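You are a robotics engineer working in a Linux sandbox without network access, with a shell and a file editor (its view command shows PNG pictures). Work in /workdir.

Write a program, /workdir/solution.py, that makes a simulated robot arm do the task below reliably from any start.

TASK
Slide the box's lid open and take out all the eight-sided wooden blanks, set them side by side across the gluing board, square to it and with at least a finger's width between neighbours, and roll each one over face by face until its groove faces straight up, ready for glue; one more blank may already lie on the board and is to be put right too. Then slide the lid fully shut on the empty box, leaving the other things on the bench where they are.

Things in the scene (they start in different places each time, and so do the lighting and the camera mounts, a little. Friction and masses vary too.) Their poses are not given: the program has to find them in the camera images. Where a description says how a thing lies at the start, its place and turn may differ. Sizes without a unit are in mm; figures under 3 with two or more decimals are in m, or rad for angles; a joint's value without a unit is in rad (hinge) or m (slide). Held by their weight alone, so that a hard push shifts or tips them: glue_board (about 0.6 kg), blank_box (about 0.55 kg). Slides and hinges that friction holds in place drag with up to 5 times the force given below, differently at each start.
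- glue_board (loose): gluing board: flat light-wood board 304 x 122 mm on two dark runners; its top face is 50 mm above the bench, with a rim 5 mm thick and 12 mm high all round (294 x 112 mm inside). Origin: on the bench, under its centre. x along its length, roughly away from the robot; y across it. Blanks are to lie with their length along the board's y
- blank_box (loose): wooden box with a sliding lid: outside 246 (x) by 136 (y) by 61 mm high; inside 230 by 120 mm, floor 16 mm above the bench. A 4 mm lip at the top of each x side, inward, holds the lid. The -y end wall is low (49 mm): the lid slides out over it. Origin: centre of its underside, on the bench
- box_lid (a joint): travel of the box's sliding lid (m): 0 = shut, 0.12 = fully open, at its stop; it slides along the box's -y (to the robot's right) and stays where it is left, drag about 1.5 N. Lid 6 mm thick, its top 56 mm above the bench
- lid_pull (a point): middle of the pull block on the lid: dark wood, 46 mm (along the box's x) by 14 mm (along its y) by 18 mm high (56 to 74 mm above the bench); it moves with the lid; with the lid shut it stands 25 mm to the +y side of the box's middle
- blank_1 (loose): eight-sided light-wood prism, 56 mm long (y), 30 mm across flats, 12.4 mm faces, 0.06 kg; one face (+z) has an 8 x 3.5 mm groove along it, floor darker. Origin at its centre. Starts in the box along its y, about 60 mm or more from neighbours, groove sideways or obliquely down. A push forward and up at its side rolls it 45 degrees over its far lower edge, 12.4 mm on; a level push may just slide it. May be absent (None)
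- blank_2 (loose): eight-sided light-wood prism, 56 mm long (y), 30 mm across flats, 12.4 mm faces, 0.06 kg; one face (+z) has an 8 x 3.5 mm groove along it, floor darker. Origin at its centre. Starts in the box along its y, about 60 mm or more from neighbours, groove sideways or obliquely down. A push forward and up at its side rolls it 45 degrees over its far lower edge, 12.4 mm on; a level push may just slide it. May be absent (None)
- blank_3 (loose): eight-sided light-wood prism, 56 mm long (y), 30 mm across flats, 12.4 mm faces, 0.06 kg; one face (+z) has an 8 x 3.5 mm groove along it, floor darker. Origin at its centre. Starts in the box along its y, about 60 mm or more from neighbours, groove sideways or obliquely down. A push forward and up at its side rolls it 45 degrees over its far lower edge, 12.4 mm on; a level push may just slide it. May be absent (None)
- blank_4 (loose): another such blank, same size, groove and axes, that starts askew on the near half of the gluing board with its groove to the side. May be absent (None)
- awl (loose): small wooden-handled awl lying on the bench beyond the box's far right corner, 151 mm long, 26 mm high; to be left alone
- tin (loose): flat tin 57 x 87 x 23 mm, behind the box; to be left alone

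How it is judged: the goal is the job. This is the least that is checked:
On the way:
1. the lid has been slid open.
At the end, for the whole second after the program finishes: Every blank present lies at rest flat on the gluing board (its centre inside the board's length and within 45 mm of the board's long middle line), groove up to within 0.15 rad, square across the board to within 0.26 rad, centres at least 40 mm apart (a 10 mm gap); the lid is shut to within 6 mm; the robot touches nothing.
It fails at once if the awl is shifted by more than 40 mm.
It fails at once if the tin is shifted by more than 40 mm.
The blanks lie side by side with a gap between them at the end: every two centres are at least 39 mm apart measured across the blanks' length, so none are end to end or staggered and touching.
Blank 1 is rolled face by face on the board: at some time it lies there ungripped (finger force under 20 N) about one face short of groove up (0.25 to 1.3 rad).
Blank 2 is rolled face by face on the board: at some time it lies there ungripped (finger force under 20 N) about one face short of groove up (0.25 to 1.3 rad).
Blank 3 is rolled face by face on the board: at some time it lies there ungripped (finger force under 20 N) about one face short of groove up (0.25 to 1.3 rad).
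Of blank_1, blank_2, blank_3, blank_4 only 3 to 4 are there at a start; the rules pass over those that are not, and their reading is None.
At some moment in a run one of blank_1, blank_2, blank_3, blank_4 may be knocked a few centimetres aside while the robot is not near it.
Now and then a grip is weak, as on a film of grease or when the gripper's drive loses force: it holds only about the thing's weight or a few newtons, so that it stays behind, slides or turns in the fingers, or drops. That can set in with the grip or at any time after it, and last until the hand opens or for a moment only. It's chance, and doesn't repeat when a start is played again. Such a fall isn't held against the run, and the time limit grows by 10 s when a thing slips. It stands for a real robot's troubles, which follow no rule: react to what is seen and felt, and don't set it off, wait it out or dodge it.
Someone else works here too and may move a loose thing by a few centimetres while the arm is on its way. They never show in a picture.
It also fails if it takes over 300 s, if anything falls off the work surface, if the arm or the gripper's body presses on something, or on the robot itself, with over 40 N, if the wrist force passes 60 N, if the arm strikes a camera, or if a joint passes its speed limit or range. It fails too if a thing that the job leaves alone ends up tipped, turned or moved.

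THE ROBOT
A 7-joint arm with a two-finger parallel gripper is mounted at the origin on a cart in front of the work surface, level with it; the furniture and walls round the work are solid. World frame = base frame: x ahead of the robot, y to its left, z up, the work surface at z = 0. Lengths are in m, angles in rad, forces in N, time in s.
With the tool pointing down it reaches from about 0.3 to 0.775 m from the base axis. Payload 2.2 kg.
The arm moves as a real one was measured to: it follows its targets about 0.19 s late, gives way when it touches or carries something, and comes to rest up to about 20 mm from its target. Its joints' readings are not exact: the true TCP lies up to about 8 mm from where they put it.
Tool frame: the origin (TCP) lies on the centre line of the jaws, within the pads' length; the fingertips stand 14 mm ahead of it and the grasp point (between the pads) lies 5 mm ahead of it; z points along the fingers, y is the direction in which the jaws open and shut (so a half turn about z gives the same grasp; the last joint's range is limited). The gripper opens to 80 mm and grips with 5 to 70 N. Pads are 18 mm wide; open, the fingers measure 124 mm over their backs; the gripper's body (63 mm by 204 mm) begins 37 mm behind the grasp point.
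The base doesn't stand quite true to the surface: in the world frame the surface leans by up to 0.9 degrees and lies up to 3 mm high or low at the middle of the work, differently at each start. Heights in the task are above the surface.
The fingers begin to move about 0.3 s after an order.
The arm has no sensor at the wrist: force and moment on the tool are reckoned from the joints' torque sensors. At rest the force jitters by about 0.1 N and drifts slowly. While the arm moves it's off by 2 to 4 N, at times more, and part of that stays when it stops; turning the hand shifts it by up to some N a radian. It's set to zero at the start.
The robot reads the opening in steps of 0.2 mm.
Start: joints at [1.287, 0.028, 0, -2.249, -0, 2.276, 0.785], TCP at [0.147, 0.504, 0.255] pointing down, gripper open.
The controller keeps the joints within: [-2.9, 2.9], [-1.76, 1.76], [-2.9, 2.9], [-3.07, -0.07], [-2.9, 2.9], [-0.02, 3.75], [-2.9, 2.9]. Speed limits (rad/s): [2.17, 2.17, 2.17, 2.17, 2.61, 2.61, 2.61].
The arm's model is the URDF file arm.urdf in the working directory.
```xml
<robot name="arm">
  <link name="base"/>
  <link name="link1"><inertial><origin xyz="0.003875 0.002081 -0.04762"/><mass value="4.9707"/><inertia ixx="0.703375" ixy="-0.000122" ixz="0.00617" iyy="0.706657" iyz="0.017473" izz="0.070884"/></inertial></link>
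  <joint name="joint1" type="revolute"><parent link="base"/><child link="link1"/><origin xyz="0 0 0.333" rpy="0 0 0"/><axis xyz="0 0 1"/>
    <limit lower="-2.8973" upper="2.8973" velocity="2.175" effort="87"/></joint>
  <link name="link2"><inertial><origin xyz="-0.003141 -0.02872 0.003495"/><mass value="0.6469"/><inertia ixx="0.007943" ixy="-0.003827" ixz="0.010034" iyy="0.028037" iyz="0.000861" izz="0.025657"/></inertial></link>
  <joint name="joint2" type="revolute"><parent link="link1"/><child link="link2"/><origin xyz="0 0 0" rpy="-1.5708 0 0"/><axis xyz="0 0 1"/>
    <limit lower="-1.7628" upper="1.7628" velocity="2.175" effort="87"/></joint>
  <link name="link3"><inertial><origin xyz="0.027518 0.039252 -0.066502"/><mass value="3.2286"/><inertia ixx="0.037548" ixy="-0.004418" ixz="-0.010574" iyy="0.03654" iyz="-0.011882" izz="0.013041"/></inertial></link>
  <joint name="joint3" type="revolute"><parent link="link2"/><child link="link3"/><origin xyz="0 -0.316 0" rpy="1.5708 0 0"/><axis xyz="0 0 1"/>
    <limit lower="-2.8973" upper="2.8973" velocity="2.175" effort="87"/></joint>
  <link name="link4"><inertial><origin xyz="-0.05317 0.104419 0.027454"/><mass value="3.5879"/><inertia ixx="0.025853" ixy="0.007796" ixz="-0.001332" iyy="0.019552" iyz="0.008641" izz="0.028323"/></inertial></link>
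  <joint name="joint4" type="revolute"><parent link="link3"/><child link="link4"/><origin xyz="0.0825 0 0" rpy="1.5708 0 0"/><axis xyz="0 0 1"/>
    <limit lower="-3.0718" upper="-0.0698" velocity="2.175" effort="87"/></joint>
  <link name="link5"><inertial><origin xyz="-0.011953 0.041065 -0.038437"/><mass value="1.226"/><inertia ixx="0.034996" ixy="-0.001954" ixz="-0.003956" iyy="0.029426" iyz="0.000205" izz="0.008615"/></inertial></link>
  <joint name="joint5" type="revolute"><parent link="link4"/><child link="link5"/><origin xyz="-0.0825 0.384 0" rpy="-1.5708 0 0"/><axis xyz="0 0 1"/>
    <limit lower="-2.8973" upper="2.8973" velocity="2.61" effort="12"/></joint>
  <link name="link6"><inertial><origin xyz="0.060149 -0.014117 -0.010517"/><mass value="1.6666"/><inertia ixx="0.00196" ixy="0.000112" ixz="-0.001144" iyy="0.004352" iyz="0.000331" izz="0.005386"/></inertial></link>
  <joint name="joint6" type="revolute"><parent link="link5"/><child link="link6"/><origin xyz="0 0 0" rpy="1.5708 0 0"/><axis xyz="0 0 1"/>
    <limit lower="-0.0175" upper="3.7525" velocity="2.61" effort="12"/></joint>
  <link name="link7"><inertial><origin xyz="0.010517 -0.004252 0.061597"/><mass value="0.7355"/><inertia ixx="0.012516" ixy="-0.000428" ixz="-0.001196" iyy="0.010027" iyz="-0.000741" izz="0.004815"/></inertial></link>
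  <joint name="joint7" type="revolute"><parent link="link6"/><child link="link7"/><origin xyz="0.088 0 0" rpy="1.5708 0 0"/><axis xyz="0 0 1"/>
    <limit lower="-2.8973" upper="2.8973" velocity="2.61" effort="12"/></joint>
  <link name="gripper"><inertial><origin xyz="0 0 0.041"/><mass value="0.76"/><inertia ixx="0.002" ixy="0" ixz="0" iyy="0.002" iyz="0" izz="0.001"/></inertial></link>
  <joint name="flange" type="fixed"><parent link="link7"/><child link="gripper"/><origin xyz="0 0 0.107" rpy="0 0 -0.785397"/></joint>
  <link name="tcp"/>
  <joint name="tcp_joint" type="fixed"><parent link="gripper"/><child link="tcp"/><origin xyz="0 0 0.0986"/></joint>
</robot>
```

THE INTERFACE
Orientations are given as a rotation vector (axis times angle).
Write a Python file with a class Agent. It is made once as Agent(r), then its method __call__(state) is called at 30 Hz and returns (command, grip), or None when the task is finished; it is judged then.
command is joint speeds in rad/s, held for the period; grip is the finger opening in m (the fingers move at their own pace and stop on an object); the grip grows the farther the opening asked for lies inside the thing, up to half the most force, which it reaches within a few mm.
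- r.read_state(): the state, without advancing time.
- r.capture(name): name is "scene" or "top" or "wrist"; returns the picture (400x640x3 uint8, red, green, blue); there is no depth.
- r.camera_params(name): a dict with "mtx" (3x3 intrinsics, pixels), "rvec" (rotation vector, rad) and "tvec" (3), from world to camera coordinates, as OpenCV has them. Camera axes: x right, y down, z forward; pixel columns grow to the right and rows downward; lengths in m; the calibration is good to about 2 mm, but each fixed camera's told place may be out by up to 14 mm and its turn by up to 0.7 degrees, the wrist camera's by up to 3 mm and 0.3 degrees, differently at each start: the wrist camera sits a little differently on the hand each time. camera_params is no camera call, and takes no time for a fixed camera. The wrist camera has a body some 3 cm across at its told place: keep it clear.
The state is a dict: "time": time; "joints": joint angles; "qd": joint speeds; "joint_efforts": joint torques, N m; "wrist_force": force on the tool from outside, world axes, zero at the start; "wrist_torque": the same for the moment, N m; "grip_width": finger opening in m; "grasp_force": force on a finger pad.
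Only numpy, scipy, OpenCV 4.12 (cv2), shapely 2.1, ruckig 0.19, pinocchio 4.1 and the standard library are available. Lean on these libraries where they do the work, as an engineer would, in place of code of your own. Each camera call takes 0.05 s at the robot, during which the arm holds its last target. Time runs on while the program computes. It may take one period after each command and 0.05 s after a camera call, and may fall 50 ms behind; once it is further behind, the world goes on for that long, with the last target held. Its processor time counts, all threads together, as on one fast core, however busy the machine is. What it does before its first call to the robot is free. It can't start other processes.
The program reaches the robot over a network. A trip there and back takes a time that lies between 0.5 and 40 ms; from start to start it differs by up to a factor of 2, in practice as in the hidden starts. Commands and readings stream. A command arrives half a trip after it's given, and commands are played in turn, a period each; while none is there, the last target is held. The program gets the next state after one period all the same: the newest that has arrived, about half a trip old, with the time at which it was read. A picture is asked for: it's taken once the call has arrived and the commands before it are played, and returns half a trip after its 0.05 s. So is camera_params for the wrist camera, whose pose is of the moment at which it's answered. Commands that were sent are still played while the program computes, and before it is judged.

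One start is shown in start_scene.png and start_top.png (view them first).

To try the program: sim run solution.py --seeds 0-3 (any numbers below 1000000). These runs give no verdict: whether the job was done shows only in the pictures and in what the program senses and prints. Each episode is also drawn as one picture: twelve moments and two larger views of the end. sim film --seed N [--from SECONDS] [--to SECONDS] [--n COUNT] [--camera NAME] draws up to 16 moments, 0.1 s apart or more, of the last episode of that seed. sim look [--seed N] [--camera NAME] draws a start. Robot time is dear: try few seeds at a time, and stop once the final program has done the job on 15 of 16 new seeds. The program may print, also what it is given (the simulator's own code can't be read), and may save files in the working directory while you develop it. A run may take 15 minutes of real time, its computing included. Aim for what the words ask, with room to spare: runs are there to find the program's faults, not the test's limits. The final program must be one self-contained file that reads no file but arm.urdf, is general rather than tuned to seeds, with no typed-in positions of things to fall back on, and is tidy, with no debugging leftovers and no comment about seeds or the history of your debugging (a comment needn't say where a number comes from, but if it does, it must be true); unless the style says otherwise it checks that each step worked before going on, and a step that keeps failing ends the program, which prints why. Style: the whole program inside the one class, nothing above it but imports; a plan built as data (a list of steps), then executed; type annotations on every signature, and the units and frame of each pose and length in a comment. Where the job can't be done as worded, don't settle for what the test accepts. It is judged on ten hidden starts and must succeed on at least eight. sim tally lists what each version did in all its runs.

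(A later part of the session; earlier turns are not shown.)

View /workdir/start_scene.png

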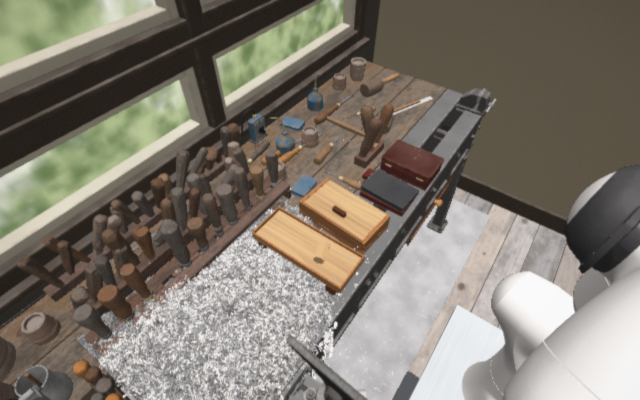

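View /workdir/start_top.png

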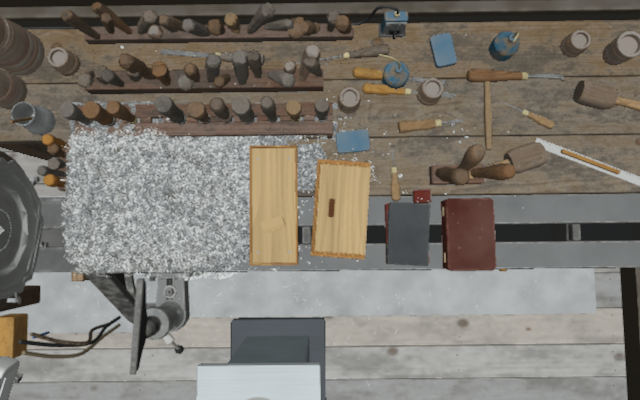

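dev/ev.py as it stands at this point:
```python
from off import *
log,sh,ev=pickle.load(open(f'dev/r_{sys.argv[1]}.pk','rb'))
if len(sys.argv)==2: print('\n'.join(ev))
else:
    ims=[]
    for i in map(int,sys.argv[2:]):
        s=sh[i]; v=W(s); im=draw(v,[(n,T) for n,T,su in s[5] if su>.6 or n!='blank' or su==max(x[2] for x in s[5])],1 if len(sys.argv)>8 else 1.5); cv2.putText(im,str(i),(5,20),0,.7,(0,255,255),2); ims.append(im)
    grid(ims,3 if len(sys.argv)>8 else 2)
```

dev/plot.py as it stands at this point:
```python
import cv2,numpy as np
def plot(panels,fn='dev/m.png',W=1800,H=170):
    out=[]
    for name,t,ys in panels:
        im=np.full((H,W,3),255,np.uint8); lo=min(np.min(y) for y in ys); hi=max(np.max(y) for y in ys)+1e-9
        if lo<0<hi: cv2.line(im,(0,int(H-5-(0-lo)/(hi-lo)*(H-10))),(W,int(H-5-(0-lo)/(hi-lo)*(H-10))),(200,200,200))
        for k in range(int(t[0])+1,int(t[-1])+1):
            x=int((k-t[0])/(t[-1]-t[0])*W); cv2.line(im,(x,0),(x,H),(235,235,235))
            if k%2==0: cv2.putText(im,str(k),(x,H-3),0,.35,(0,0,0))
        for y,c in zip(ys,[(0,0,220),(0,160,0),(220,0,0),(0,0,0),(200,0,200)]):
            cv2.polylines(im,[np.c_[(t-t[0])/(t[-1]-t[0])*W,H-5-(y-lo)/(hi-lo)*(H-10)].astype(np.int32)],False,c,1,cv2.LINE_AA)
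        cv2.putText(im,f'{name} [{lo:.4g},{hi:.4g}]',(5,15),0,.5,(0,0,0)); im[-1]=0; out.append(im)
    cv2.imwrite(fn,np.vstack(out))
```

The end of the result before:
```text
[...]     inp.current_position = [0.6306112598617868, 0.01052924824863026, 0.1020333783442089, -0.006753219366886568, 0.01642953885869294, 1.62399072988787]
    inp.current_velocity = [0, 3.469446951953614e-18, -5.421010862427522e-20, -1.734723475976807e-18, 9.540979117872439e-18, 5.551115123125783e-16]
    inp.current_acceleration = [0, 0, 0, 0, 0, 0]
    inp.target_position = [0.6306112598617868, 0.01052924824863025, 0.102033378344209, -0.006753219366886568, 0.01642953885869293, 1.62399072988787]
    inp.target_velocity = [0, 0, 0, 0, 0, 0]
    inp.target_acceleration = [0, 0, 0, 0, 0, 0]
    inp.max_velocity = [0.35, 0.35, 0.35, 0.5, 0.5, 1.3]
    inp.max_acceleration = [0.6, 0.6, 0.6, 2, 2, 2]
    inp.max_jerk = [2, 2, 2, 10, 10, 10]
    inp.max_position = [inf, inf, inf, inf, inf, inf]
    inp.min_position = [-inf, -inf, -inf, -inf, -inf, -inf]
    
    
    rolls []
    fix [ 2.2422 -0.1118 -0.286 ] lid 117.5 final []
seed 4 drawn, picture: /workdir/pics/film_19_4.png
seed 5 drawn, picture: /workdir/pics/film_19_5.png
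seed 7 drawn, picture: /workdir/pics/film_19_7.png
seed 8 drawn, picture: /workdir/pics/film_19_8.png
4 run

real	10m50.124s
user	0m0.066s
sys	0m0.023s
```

```bash
cd /workdir; python dev/ev.py 142628 | awk '$1>18 && $1<40' | cut -c1-140; echo; python dev/ev.py 149217 | awk '$1>55 && $1<130' | cut -c1-130; echo; python dev/ev.py 181786 | awk '$1>6 && $1<50' | cut -c1-130; python dev/ev.py 142628 7 8 9 10 11 12; cp dev/m.png dev/m2.png;  python dev/ev.py 181786 6 8 10 14 15 16
```

View /workdir/dev/m2.png

View /workdir/dev/m.png

```text
19.7 #7 board [ 0.5537 -0.0122  0.0567 -0.0176 -0.0031 -0.0766] 1.00
21.8 #8 box [ 0.5393 -0.1859  0.0056 -0.0178 -0.0015  0.0084] 1.00
21.8 #8 lid [ 0.5407 -0.3038  0.0077 -0.0178 -0.0015  0.0084] 1.00
21.8 #8   blank(board) [ 0.0619 -0.176  -0.0372  0.1631] groove None [0.88] hand [-62.2756   8.3873 217.3152]
21.8 #8   blank(board) [-0.0001 -0.1627 -0.039   0.1154] groove None [0.86] hand [ -2.5077 -14.9765 219.1732]
21.8 #8   blank(board) [-0.0621 -0.17   -0.0396  0.0699] groove None [0.81] hand [ 60.5483 -12.05   219.738 ]
24.2 #9   blank(board) [ 0.0623 -0.1731 -0.0376  0.164 ] groove -3 [0.84] hand [-1.1953 -2.6352 63.2663]
28.8 #10 board [ 0.552  -0.0112  0.056  -0.0176 -0.003  -0.0742] 0.96
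31.1 SAY lay out and roll the blanks: the blank is not where it was
33.2 #12 board [ 0.5538 -0.0121  0.0568 -0.017  -0.0025 -0.0766] 1.00
33.2 #12   blank(board) [ 0.058  -0.0009  0.0001 -0.    ] groove -3 [0.85] hand [-58.2106  55.1518 179.0163]
35.3 SAY lay out and roll the blanks: the blank is not where it was
37.0 #14 board [ 0.554  -0.0124  0.0568 -0.0191 -0.0005 -0.0798] 1.00
37.0 #14   blank(board) [ 0.0578 -0.0008  0.      0.0045] groove -3 [0.85] hand [-58.0804  55.7398 179.8781]
39.2 SAY lay out and roll the blanks: the blank is not where it was

56.7 #22 box [ 0.5381 -0.1994  0.0011 -0.0028 -0.0077 -0.1238] 1.00
56.7 #22 lid [ 0.5238 -0.3158  0.0014 -0.0028 -0.0077 -0.1238] 1.00
56.7 #22   blank(board) [-0.0624 -0.1793 -0.0375 -0.074 ] groove None [0.91] hand [ 56.7785  -7.8428 217.249 ]
56.7 #22   blank(board) [-0.0023 -0.1782 -0.038  -0.0888] groove None [0.91] hand [ -2.8918 -13.369  217.7658]
58.6 #23   blank(board) [-0.0616 -0.1752 -0.0376 -0.0665] groove 3 [0.95] hand [-0.1342 -4.1857 62.1154]
63.4 #24 board [ 0.5503 -0.0097  0.0539 -0.0045 -0.0074 -0.0389] 0.96
65.7 #25   blank(board) [-0.07    0.0002 -0.0009 -0.0034] groove 3 [0.77] hand [ 0.0231 -0.2313  8.4985]
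67.8 #26   blank(board) [-0.0812  0.0003 -0.0009 -0.0055] groove 2 [0.77] hand [-0.9323 -0.28   22.7444]
69.9 #27   blank(board) [-0.0924  0.0006 -0.0007 -0.0048] groove 1 [0.72] hand [-0.9468 -0.4683 22.5068]
72.0 #28   blank(board) [-0.1055  0.0007 -0.0006 -0.0032] groove 0 [0.88] hand [ 0.8518  0.0547 22.5428]
74.1 #29 board [ 0.5517 -0.0124  0.0549 -0.0023 -0.01   -0.0414] 0.93
74.1 #29   blank(board) [ 0.1117 -0.0286 -0.0002  0.0032] groove 0 [0.94] hand [-110.7233   84.2667  179.3829]
74.1 #29   blank(board) [ 0.039  -0.0014  0.0002 -0.0207] groove 0 [0.89] hand [-39.4786  55.9515 179.0333]
74.1 #29   blank(board) [-0.1037 -0.0024 -0.0004 -0.0108] groove 0 [0.85] hand [103.7605  58.8459 179.6497]
76.2 #30   blank(board) [ 0.1099 -0.0282 -0.0015  0.0027] groove 0 [1.] hand [ 1.0072 -0.1282 43.4013]
80.0 #31 board [ 0.5498 -0.0108  0.0538 -0.0023 -0.01   -0.0396] 1.00
84.2 #32 board [ 0.5519 -0.0123  0.055  -0.0026 -0.0087 -0.0437] 1.00
84.2 #32   blank(board) [ 0.0389 -0.0014  0.0002 -0.0188] groove 0 [0.89] hand [-40.694   54.4911 178.7065]
84.2 #32   blank(board) [-0.1038 -0.0026 -0.0005 -0.0087] groove 0 [0.85] hand [102.521   57.3777 179.4318]
84.2 #32   blank(board) [-0.0149 -0.002  -0.0005 -0.0013] groove 0 [0.77] hand [ 14.059   55.9117 179.4059]
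86.4 #33 box [ 0.5381 -0.1994  0.0011 -0.0019 -0.0088 -0.1234] 1.00
86.4 #33 lid [ 0.5239 -0.3157  0.0013 -0.0019 -0.0088 -0.1234] 1.00
86.4 #33   blank(board) [-0.0024 -0.1781 -0.0371 -0.0903] groove None [1.] hand [ -2.8993 -14.0816 216.8806]
88.6 #34   blank(board) [-0.0015 -0.1748 -0.0373 -0.0868] groove 2 [1.] hand [-0.5554 -2.8031 61.6617]
91.3 #35   blank(board) [-0.0164 -0.0001 -0.0007 -0.0016] groove 0 [0.73] hand [ 1.2782 -2.4847 42.4487]
94.8 #36 board [ 0.5503 -0.0102  0.0541 -0.0027 -0.0087 -0.0402] 0.82
99.2 #37 board [ 0.5519 -0.0126  0.0551 -0.0056 -0.0092 -0.0446] 1.00
99.2 #37   blank(board) [ 0.0389 -0.0015  0.0001 -0.0188] groove 0 [0.91] hand [-40.0792  55.2194 178.7806]
99.2 #37   blank(board) [-0.046  -0.0018  0.0006  0.001 ] groove 0 [0.83] hand [ 45.9822  56.1978 178.2045]
99.2 #37   blank(board) [-0.1038 -0.0027 -0.0005 -0.0053] groove 0 [0.78] hand [103.3667  57.7632 179.3921]
101.7 #38 box [ 0.5381 -0.1994  0.001  -0.0028 -0.0096 -0.1241] 1.00
101.7 #38 lid [ 0.524  -0.3157  0.0014 -0.0028 -0.0096 -0.1241] 1.00
101.7 #38   blank(board) [-0.0022 -0.1778 -0.0378 -0.089 ] groove None [0.91] hand [ -2.9639 -13.2863 217.6552]
103.8 #39   blank(board) [-0.0014 -0.1745 -0.0378 -0.0859] groove 2 [1.] hand [-0.5481 -2.8852 62.2379]
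106.5 #40   blank(board) [-0.0478  0.0005 -0.0006  0.0003] groove 0 [0.77] hand [ 1.9715 -2.8872 43.403 ]
109.5 #41 board [ 0.5501 -0.0103  0.0538 -0.0056 -0.0092 -0.0397] 0.82
113.8 #42 board [ 0.5518 -0.0123  0.055  -0.0048 -0.0095 -0.0421] 1.00
113.8 #42   blank(board) [ 0.039  -0.0015  0.     -0.021 ] groove 0 [0.91] hand [-39.9093  55.0807 178.8636]
113.8 #42   blank(board) [-0.0461 -0.0019  0.0005 -0.0014] groove 0 [0.83] hand [ 46.2113  56.345  178.4306]
113.8 #42   blank(board) [-0.1037 -0.0024 -0.0004 -0.0091] groove 0 [0.78] hand [103.4334  57.7505 179.2885]
116.0 #43 box [ 0.5381 -0.1994  0.0011 -0.0027 -0.0098 -0.1244] 1.00
116.0 #43 lid [ 0.5239 -0.3157  0.0014 -0.0027 -0.0098 -0.1244] 1.00
116.0 #43   blank(board) [-0.0026 -0.1781 -0.0377 -0.0928] groove None [0.91] hand [ -2.9767 -13.4606 217.6038]
118.3 #44   blank(board) [-0.0018 -0.1748 -0.0377 -0.0885] groove 2 [1.] hand [-0.4997 -2.8513 62.0755]
120.9 #45   blank(board) [-0.0477  0.0002 -0.0006 -0.003 ] groove 0 [0.77] hand [ 1.878  -2.6988 43.1685]
123.9 #46 board [ 0.5502 -0.0102  0.054  -0.0048 -0.0095 -0.0397] 0.82
128.2 #47 board [ 0.5517 -0.0123  0.055  -0.0043 -0.0099 -0.0419] 1.00
128.2 #47   blank(board) [ 0.039  -0.0015  0.0003 -0.0204] groove 0 [0.89] hand [-40.0539  55.274  178.5819]
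128.2 #47   blank(board) [-0.1037 -0.0025 -0.0005 -0.009 ] groove 0 [0.78] hand [103.2769  58.0353 179.3474]
128.2 #47   blank(board) [-0.046  -0.0018  0.0005  0.0003] groove 0 [0.78] hand [ 46.0863  56.3294 178.3041]

6.5 #3 fingers [ 0.5351 -0.1497  0.1077 -0.0116  0.0091  1.8167] 0.88
6.5 SAY done: calibrate the wrist camera
8.1 #4 box [ 0.5399 -0.1658  0.003  -0.0103 -0.0128  0.2464] 1.00
8.1 #4 lid [ 0.544  -0.1814  0.0032 -0.0103 -0.0128  0.2464] 1.00
9.8 #5 lid [ 0.5451 -0.1774  0.0032 -0.0104 -0.0128  0.2505] 0.75
12.1 load 26.0 [ 1.6533 33.6679 55.9136] [ 0.6928 -0.7904 26.2621]
15.8 load 0.0 [  2.8509 -66.884   55.0002] [-0.9265 -0.8061  2.4103]
17.9 #6 box [ 0.5599 -0.2347  0.0038 -0.0095 -0.013   0.244 ] 0.83
17.9 #6 box [ 0.5635 -0.2311  0.0144 -0.0076 -0.0129  0.2433] 0.56
17.9 #6 box [ 0.5599 -0.2347  0.0037 -0.0092 -0.013   0.2439] 0.83
17.9 #6 box [ 0.5651 -0.2294  0.0193 -0.0075 -0.0129  0.2435] 0.55
17.9 #6 box [ 0.5599 -0.2347  0.0037 -0.0091 -0.013   0.2439] 0.83
17.9 #6 box [ 0.5681 -0.2267  0.028  -0.009  -0.0129  0.2439] 0.57
17.9 #6 box [ 0.5681 -0.2365 -0.0115 -0.0084 -0.0129  0.2434] 0.72
17.9 #6 lid [ 0.5706 -0.2771  0.0042 -0.0095 -0.013   0.244 ] 1.00
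19.6 #7 lid [ 0.5702 -0.2737  0.0041 -0.0096 -0.0129  0.2511] 0.71
22.0 load 26.0 [-0.8263  6.6381 54.1883] [-4.5514  2.5162 29.5791]
25.2 load 0.0 [ -1.2183 -66.6712  53.9021] [ 1.3199 -0.2764  1.6311]
27.3 #8 box [ 0.5653 -0.2485  0.0091 -0.0082 -0.0129  0.235 ] 0.62
27.3 #8 box [ 0.5674 -0.2478  0.0145 -0.0086 -0.0129  0.2352] 0.61
27.3 #8 box [ 0.5627 -0.2492  0.0027 -0.0061 -0.0129  0.2346] 1.00
27.3 #8 lid [ 0.5867 -0.3482  0.0033 -0.0061 -0.0129  0.2346] 1.00
29.2 #9 lid [ 0.5862 -0.3449  0.0033 -0.0061 -0.0129  0.2413] 0.81
31.5 load 26.0 [ -0.4424 -51.6085  54.3575] [-3.2994  2.8296 28.4149]
33.6 load 0.0 [ -0.227  -64.3487  55.108 ] [-0.3242  2.1021  4.0837]
35.7 #10 box [ 0.5655 -0.2493  0.0094 -0.006  -0.013   0.2321] 0.61
35.7 #10 box [ 0.5571 -0.2513  0.0143 -0.0053 -0.013   0.2321] 0.61
35.7 #10 box [ 0.5626 -0.2498  0.0025 -0.0059 -0.013   0.2321] 1.00
35.7 #10 lid [ 0.5891 -0.3602  0.0031 -0.0059 -0.013   0.2321] 1.00
35.7 SAY done: slide the lid open
37.9 #11 board [ 0.5429  0.0376  0.0571 -0.0046 -0.0147 -0.0523] 1.00
37.9 #11   blank(board) [-0.0913  0.0028 -0.0006 -0.479 ] groove -2 [0.75] hand [ 59.1582  85.097  181.1011]
40.0 #12   blank(board) [-0.0916  0.006  -0.0007 -0.4587] groove -2 [0.66] hand [ 2.3288 -2.8771 42.8206]
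44.1 #13 board [ 0.5413  0.0377  0.0558 -0.0047 -0.0147 -0.0479] 0.96
46.5 #14   blank(board) [ 0.0691  0.0006 -0.0012 -0.0003] groove -2 [0.64] hand [ 0.3379 -0.6292  8.3443]
48.6 #15   blank(board) [ 0.0801  0.0001 -0.0012 -0.003 ] groove None [0.68] hand [ 1.0585  0.403  23.2824]
48.6 SAY lay out and roll the blanks: the groove could not be made out
```

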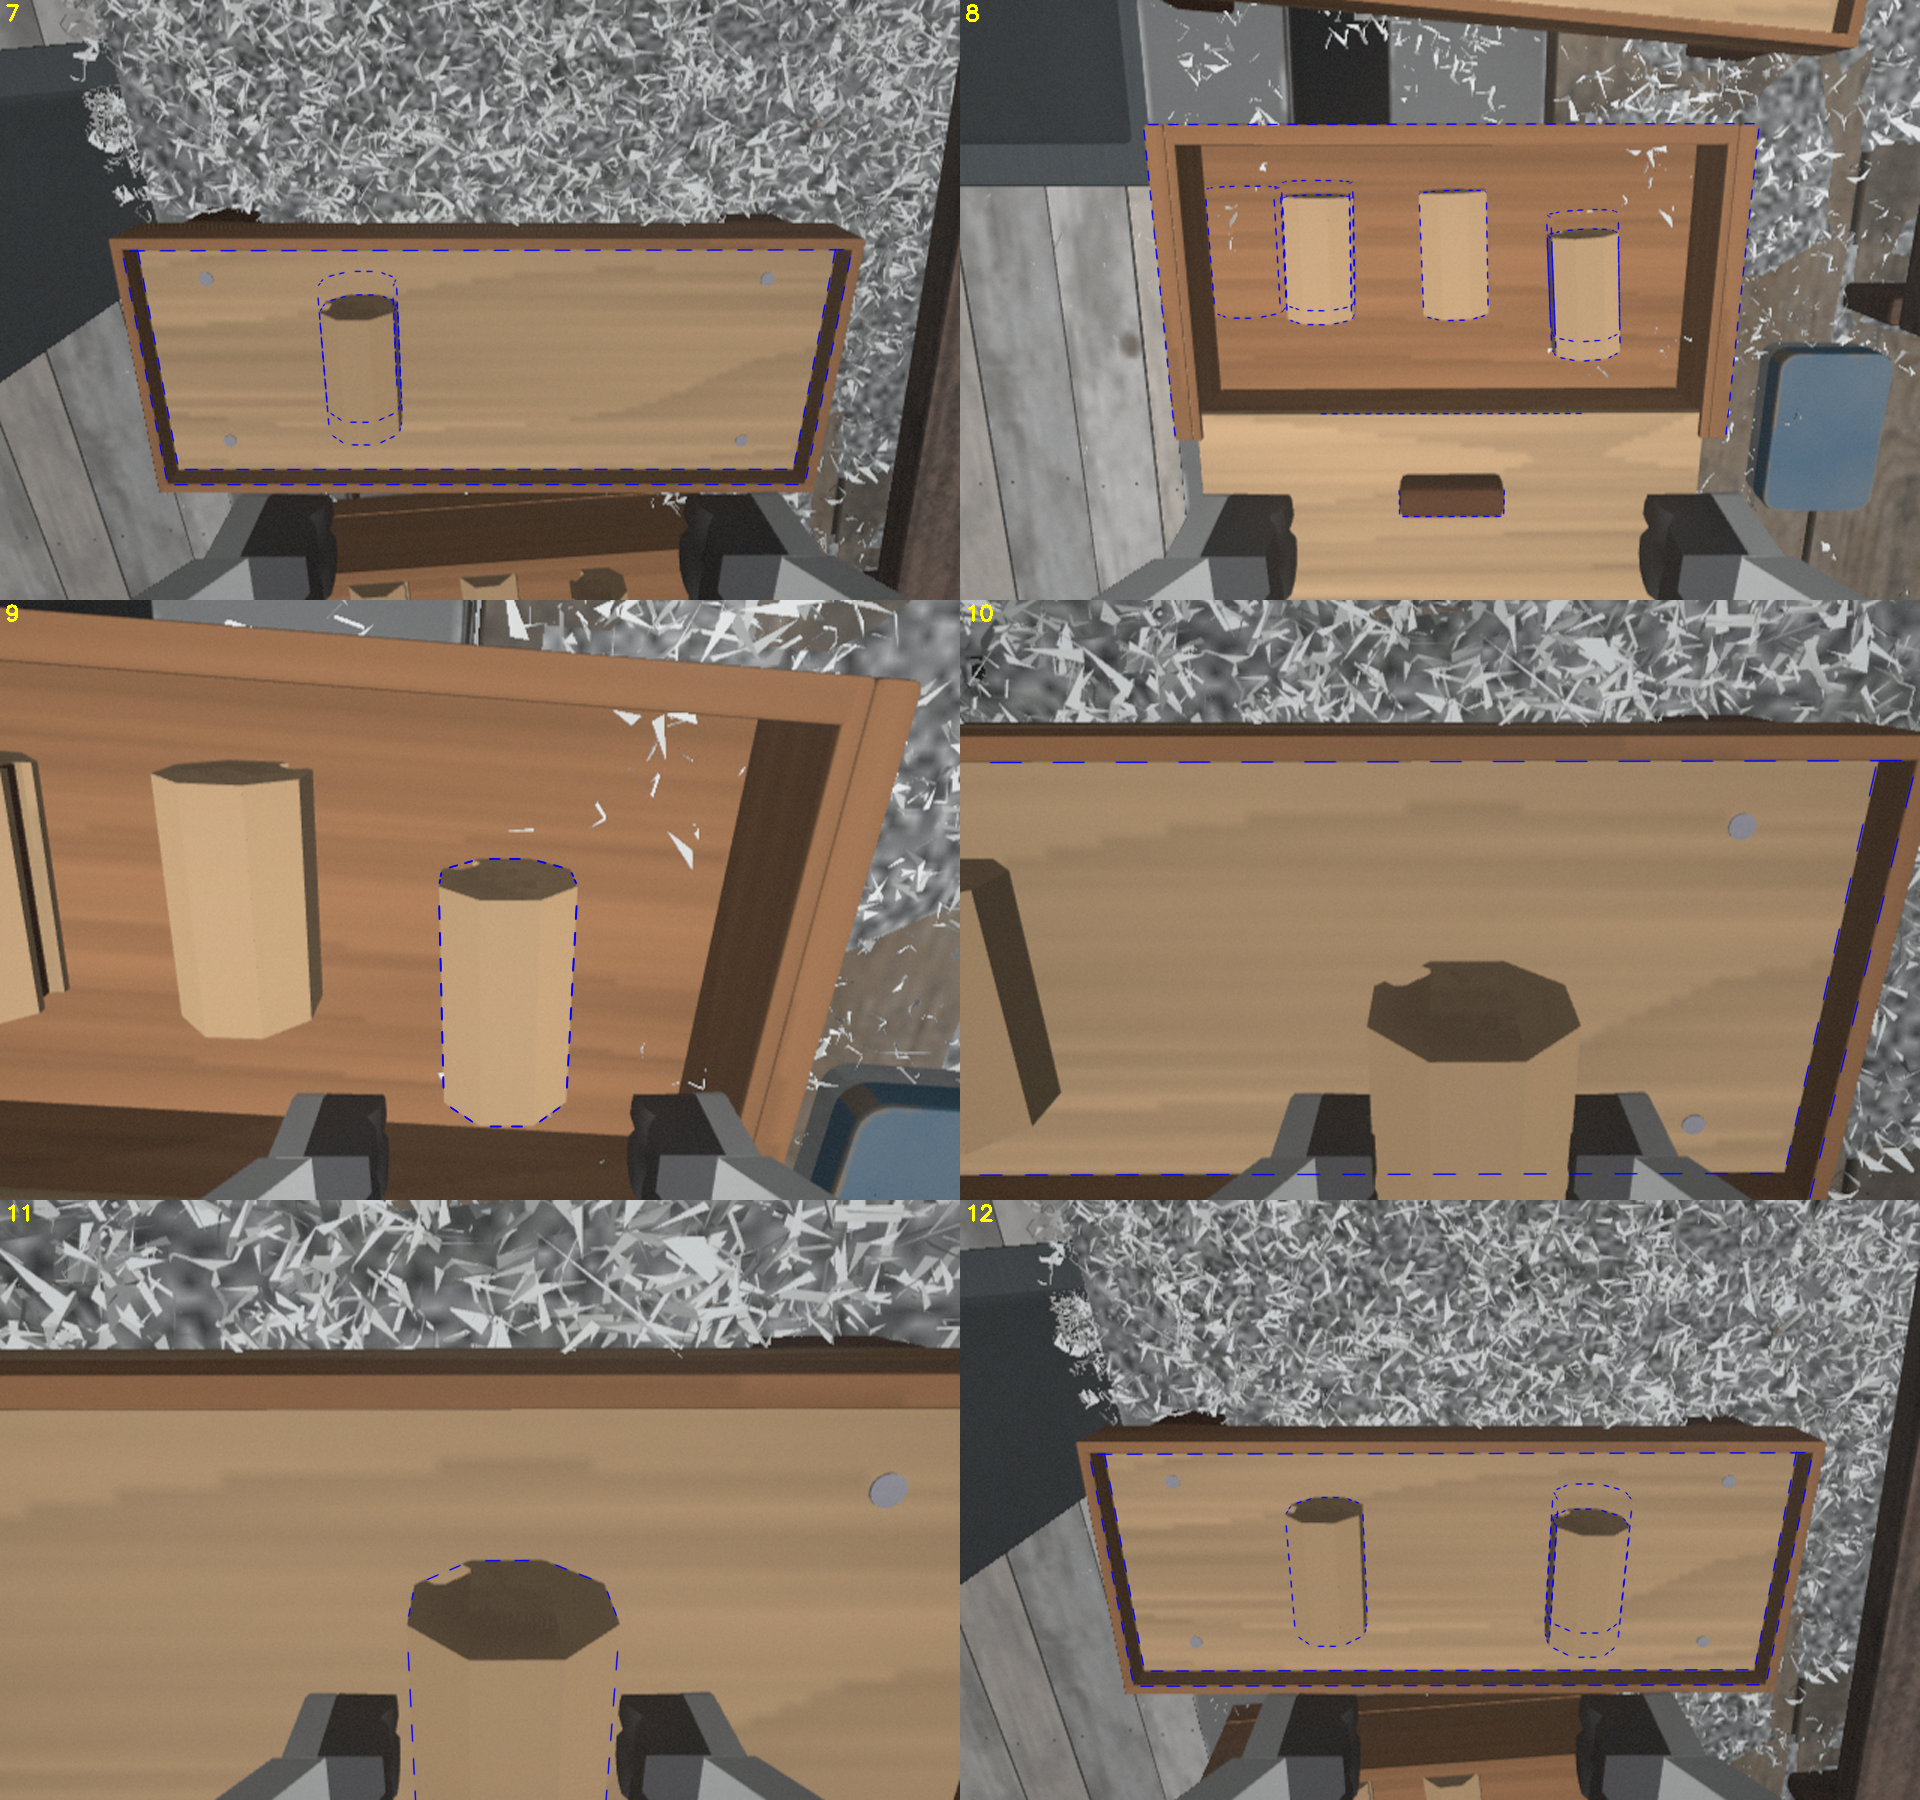

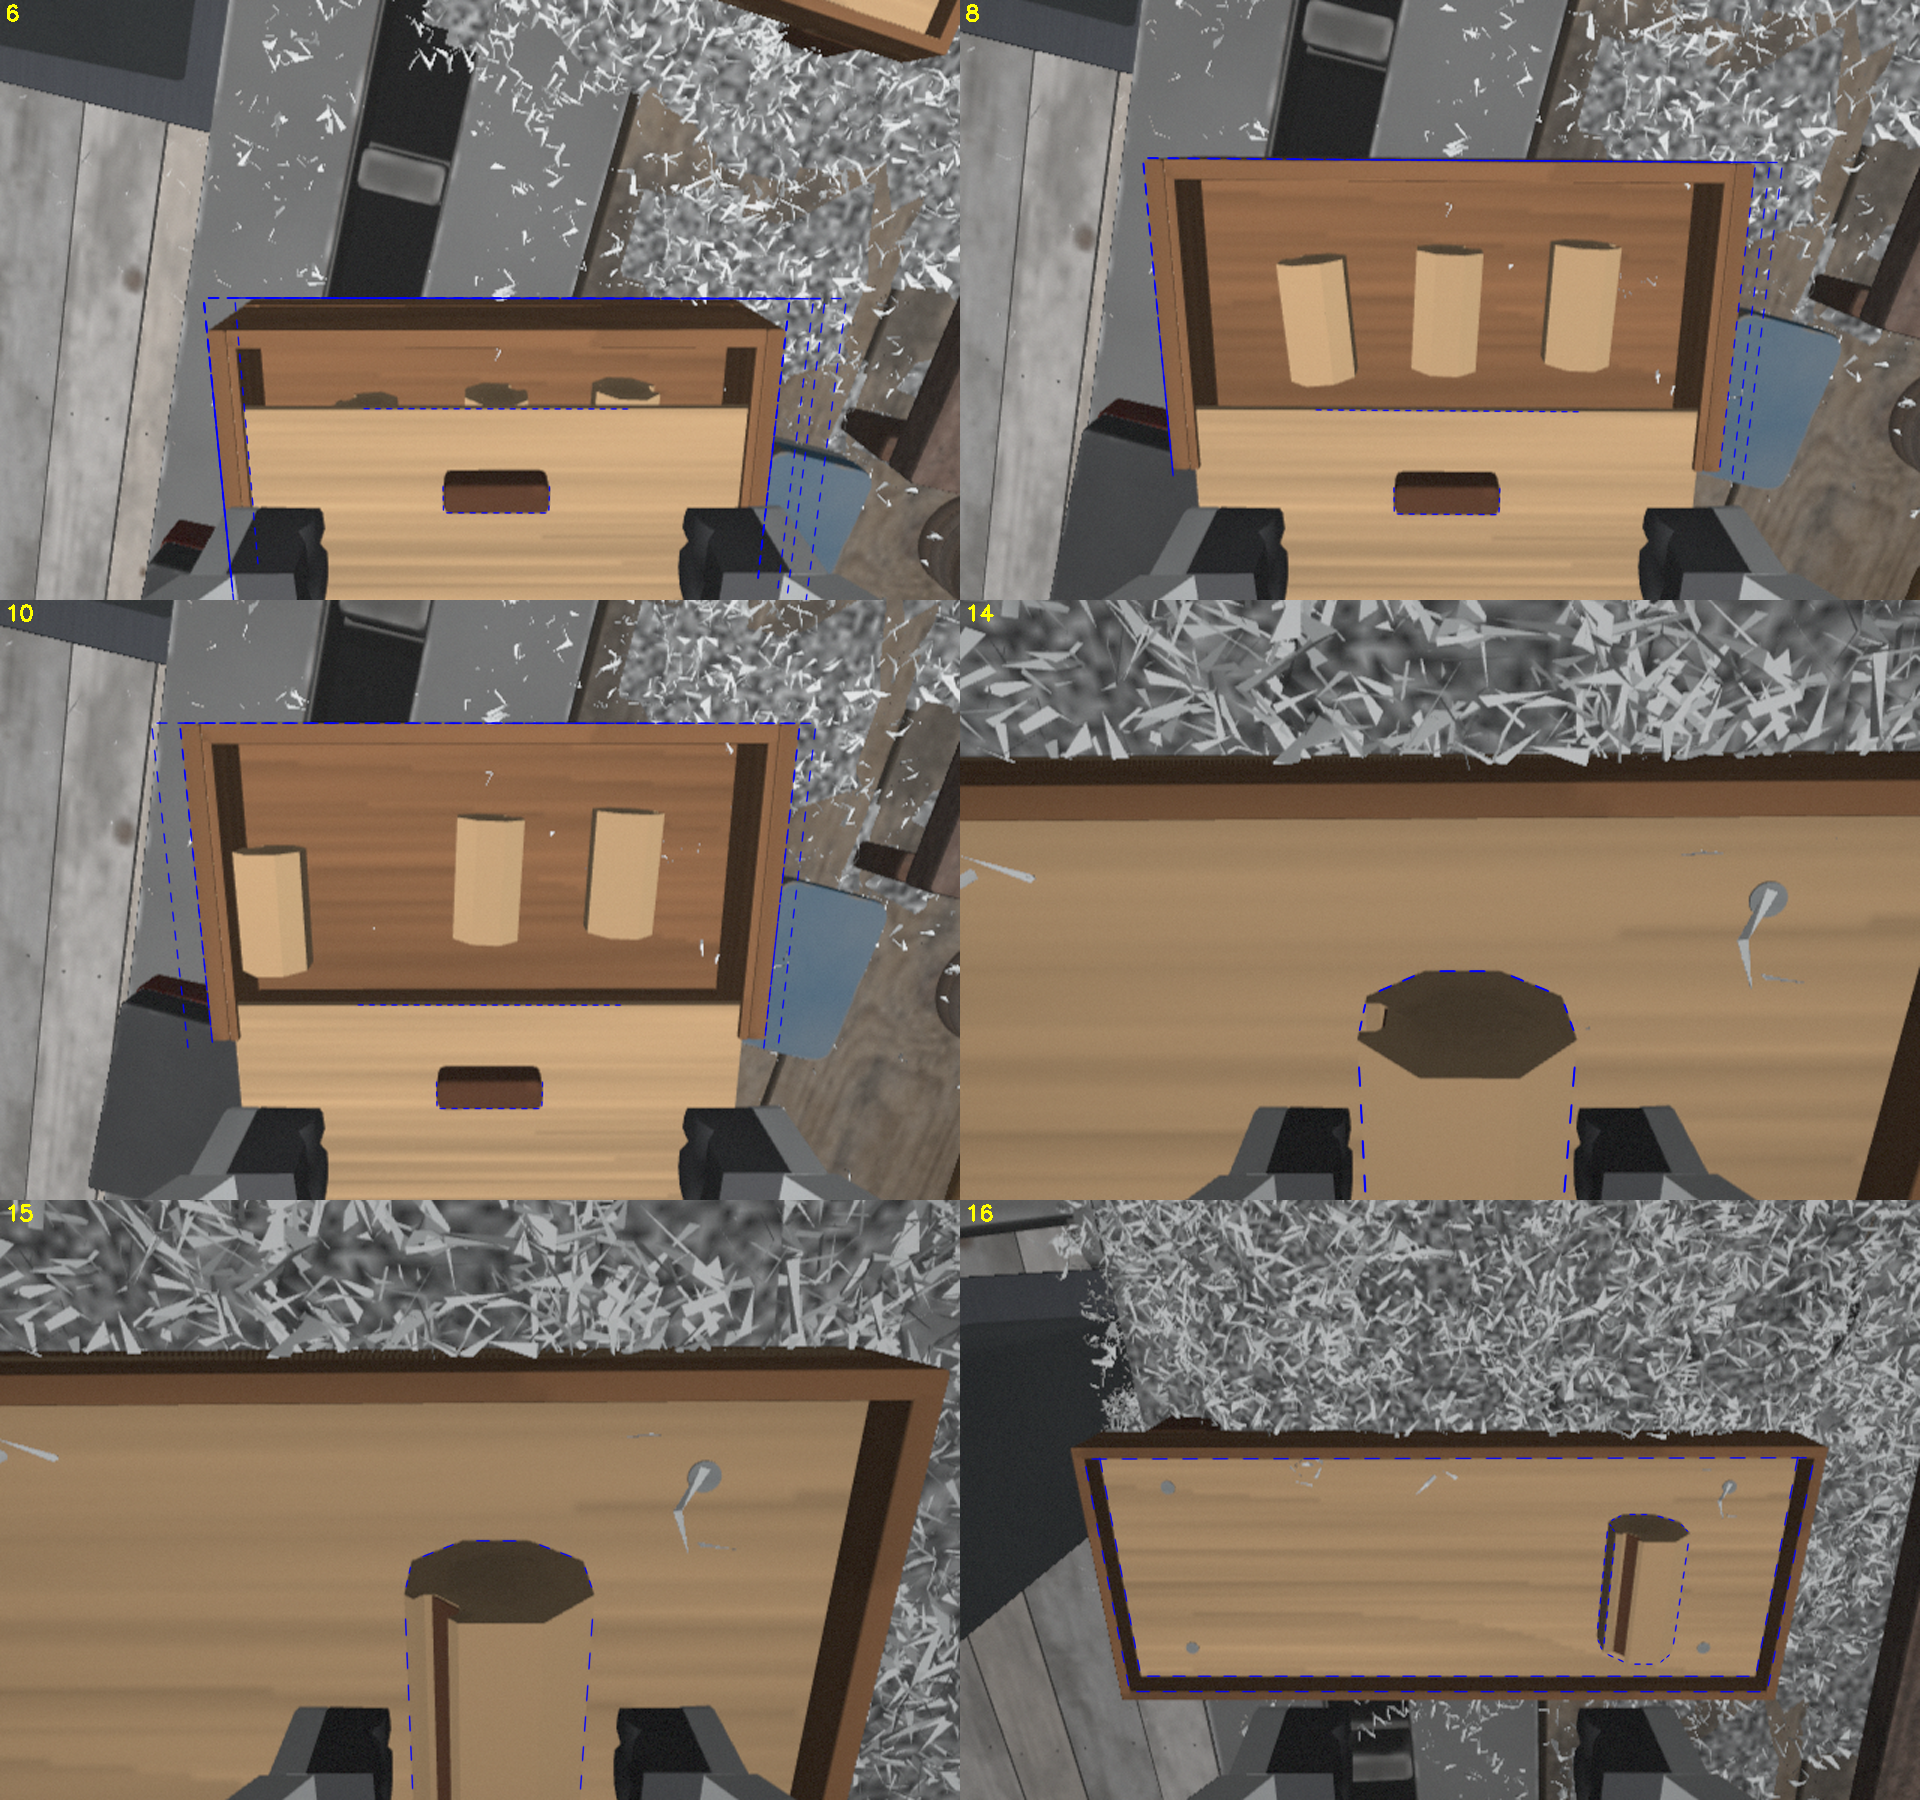

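```bash
cd /workdir; cp dev/r_*.pk dev/old/ -n; python - <<'E'
import sys,glob; sys.path.insert(0,'dev')
import pickle,numpy as np
from plot import plot
P=[]
for fn in sorted(glob.glob('dev/old/r_*.pk')):
    log,sh,ev=pickle.load(open(fn,'rb'))
    g=lambda k:np.array([l[k] for l in log]); t=g('time'); p=g('press')>25.9; F=g('wrist_force'); h=g('hand'); tr=g('trim')
    idx=np.flatnonzero(p)
    for seg in np.split(idx,np.flatnonzero(np.diff(idx)>1)+1):
        if len(seg)<30: continue
        d=h[seg[-1],:2]-h[seg[0],:2]; L=np.linalg.norm(d); d/=L; m=seg[len(seg)//3:-25]
        print(fn[-9:-3],'t%.0f L%.0f'%(t[seg[0]],L*1e3),'drag %.1f Fz %.1f'%(np.mean(-F[m,:2]@d),F[m,2].mean()) if len(m) else '')
    if '181786' in fn or '161369' in fn:
        k=(t>10)&(t<35); P+=[('F',t[k],list(F[k].T)),('z',t[k],[np.clip(h[k,2],0,.065)*1e3]),('rot',t[k],list((h-g('ref'))[k,3:].T.clip(-.03,.03)))]
plot(P)
E
sim film --seed 7 --from 12 --to 16 --n 8 --camera wrist
```

View /workdir/dev/m.png

```text
140470 t12 L113 drag 5.5 Fz 28.1
140470 t137 L118 drag 6.9 Fz 25.6
142628 t12 L101 drag 5.7 Fz 28.0
145464 t12 L107 drag 7.1 Fz 27.8
145464 t90 L119 drag 3.2 Fz 26.1
147056 t13 L108 drag 4.2 Fz 26.4
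149217 t12 L118 drag 3.6 Fz 27.7
161247 t12 L116 drag 5.5 Fz 27.3
161369 t12 L103 drag 6.5 Fz 25.6
161369 t110 L119 drag 7.1 Fz 23.5
181786 t12 L100 drag 8.3 Fz 28.1
181786 t22 L73 drag 9.2 Fz 28.0
181786 t31 L13 drag 8.5 Fz 29.4
190176 t12 L105 drag 3.4 Fz 28.1
190176 t128 L119 drag 4.1 Fz 26.7
picture: /workdir/pics/part_2_7.png
```

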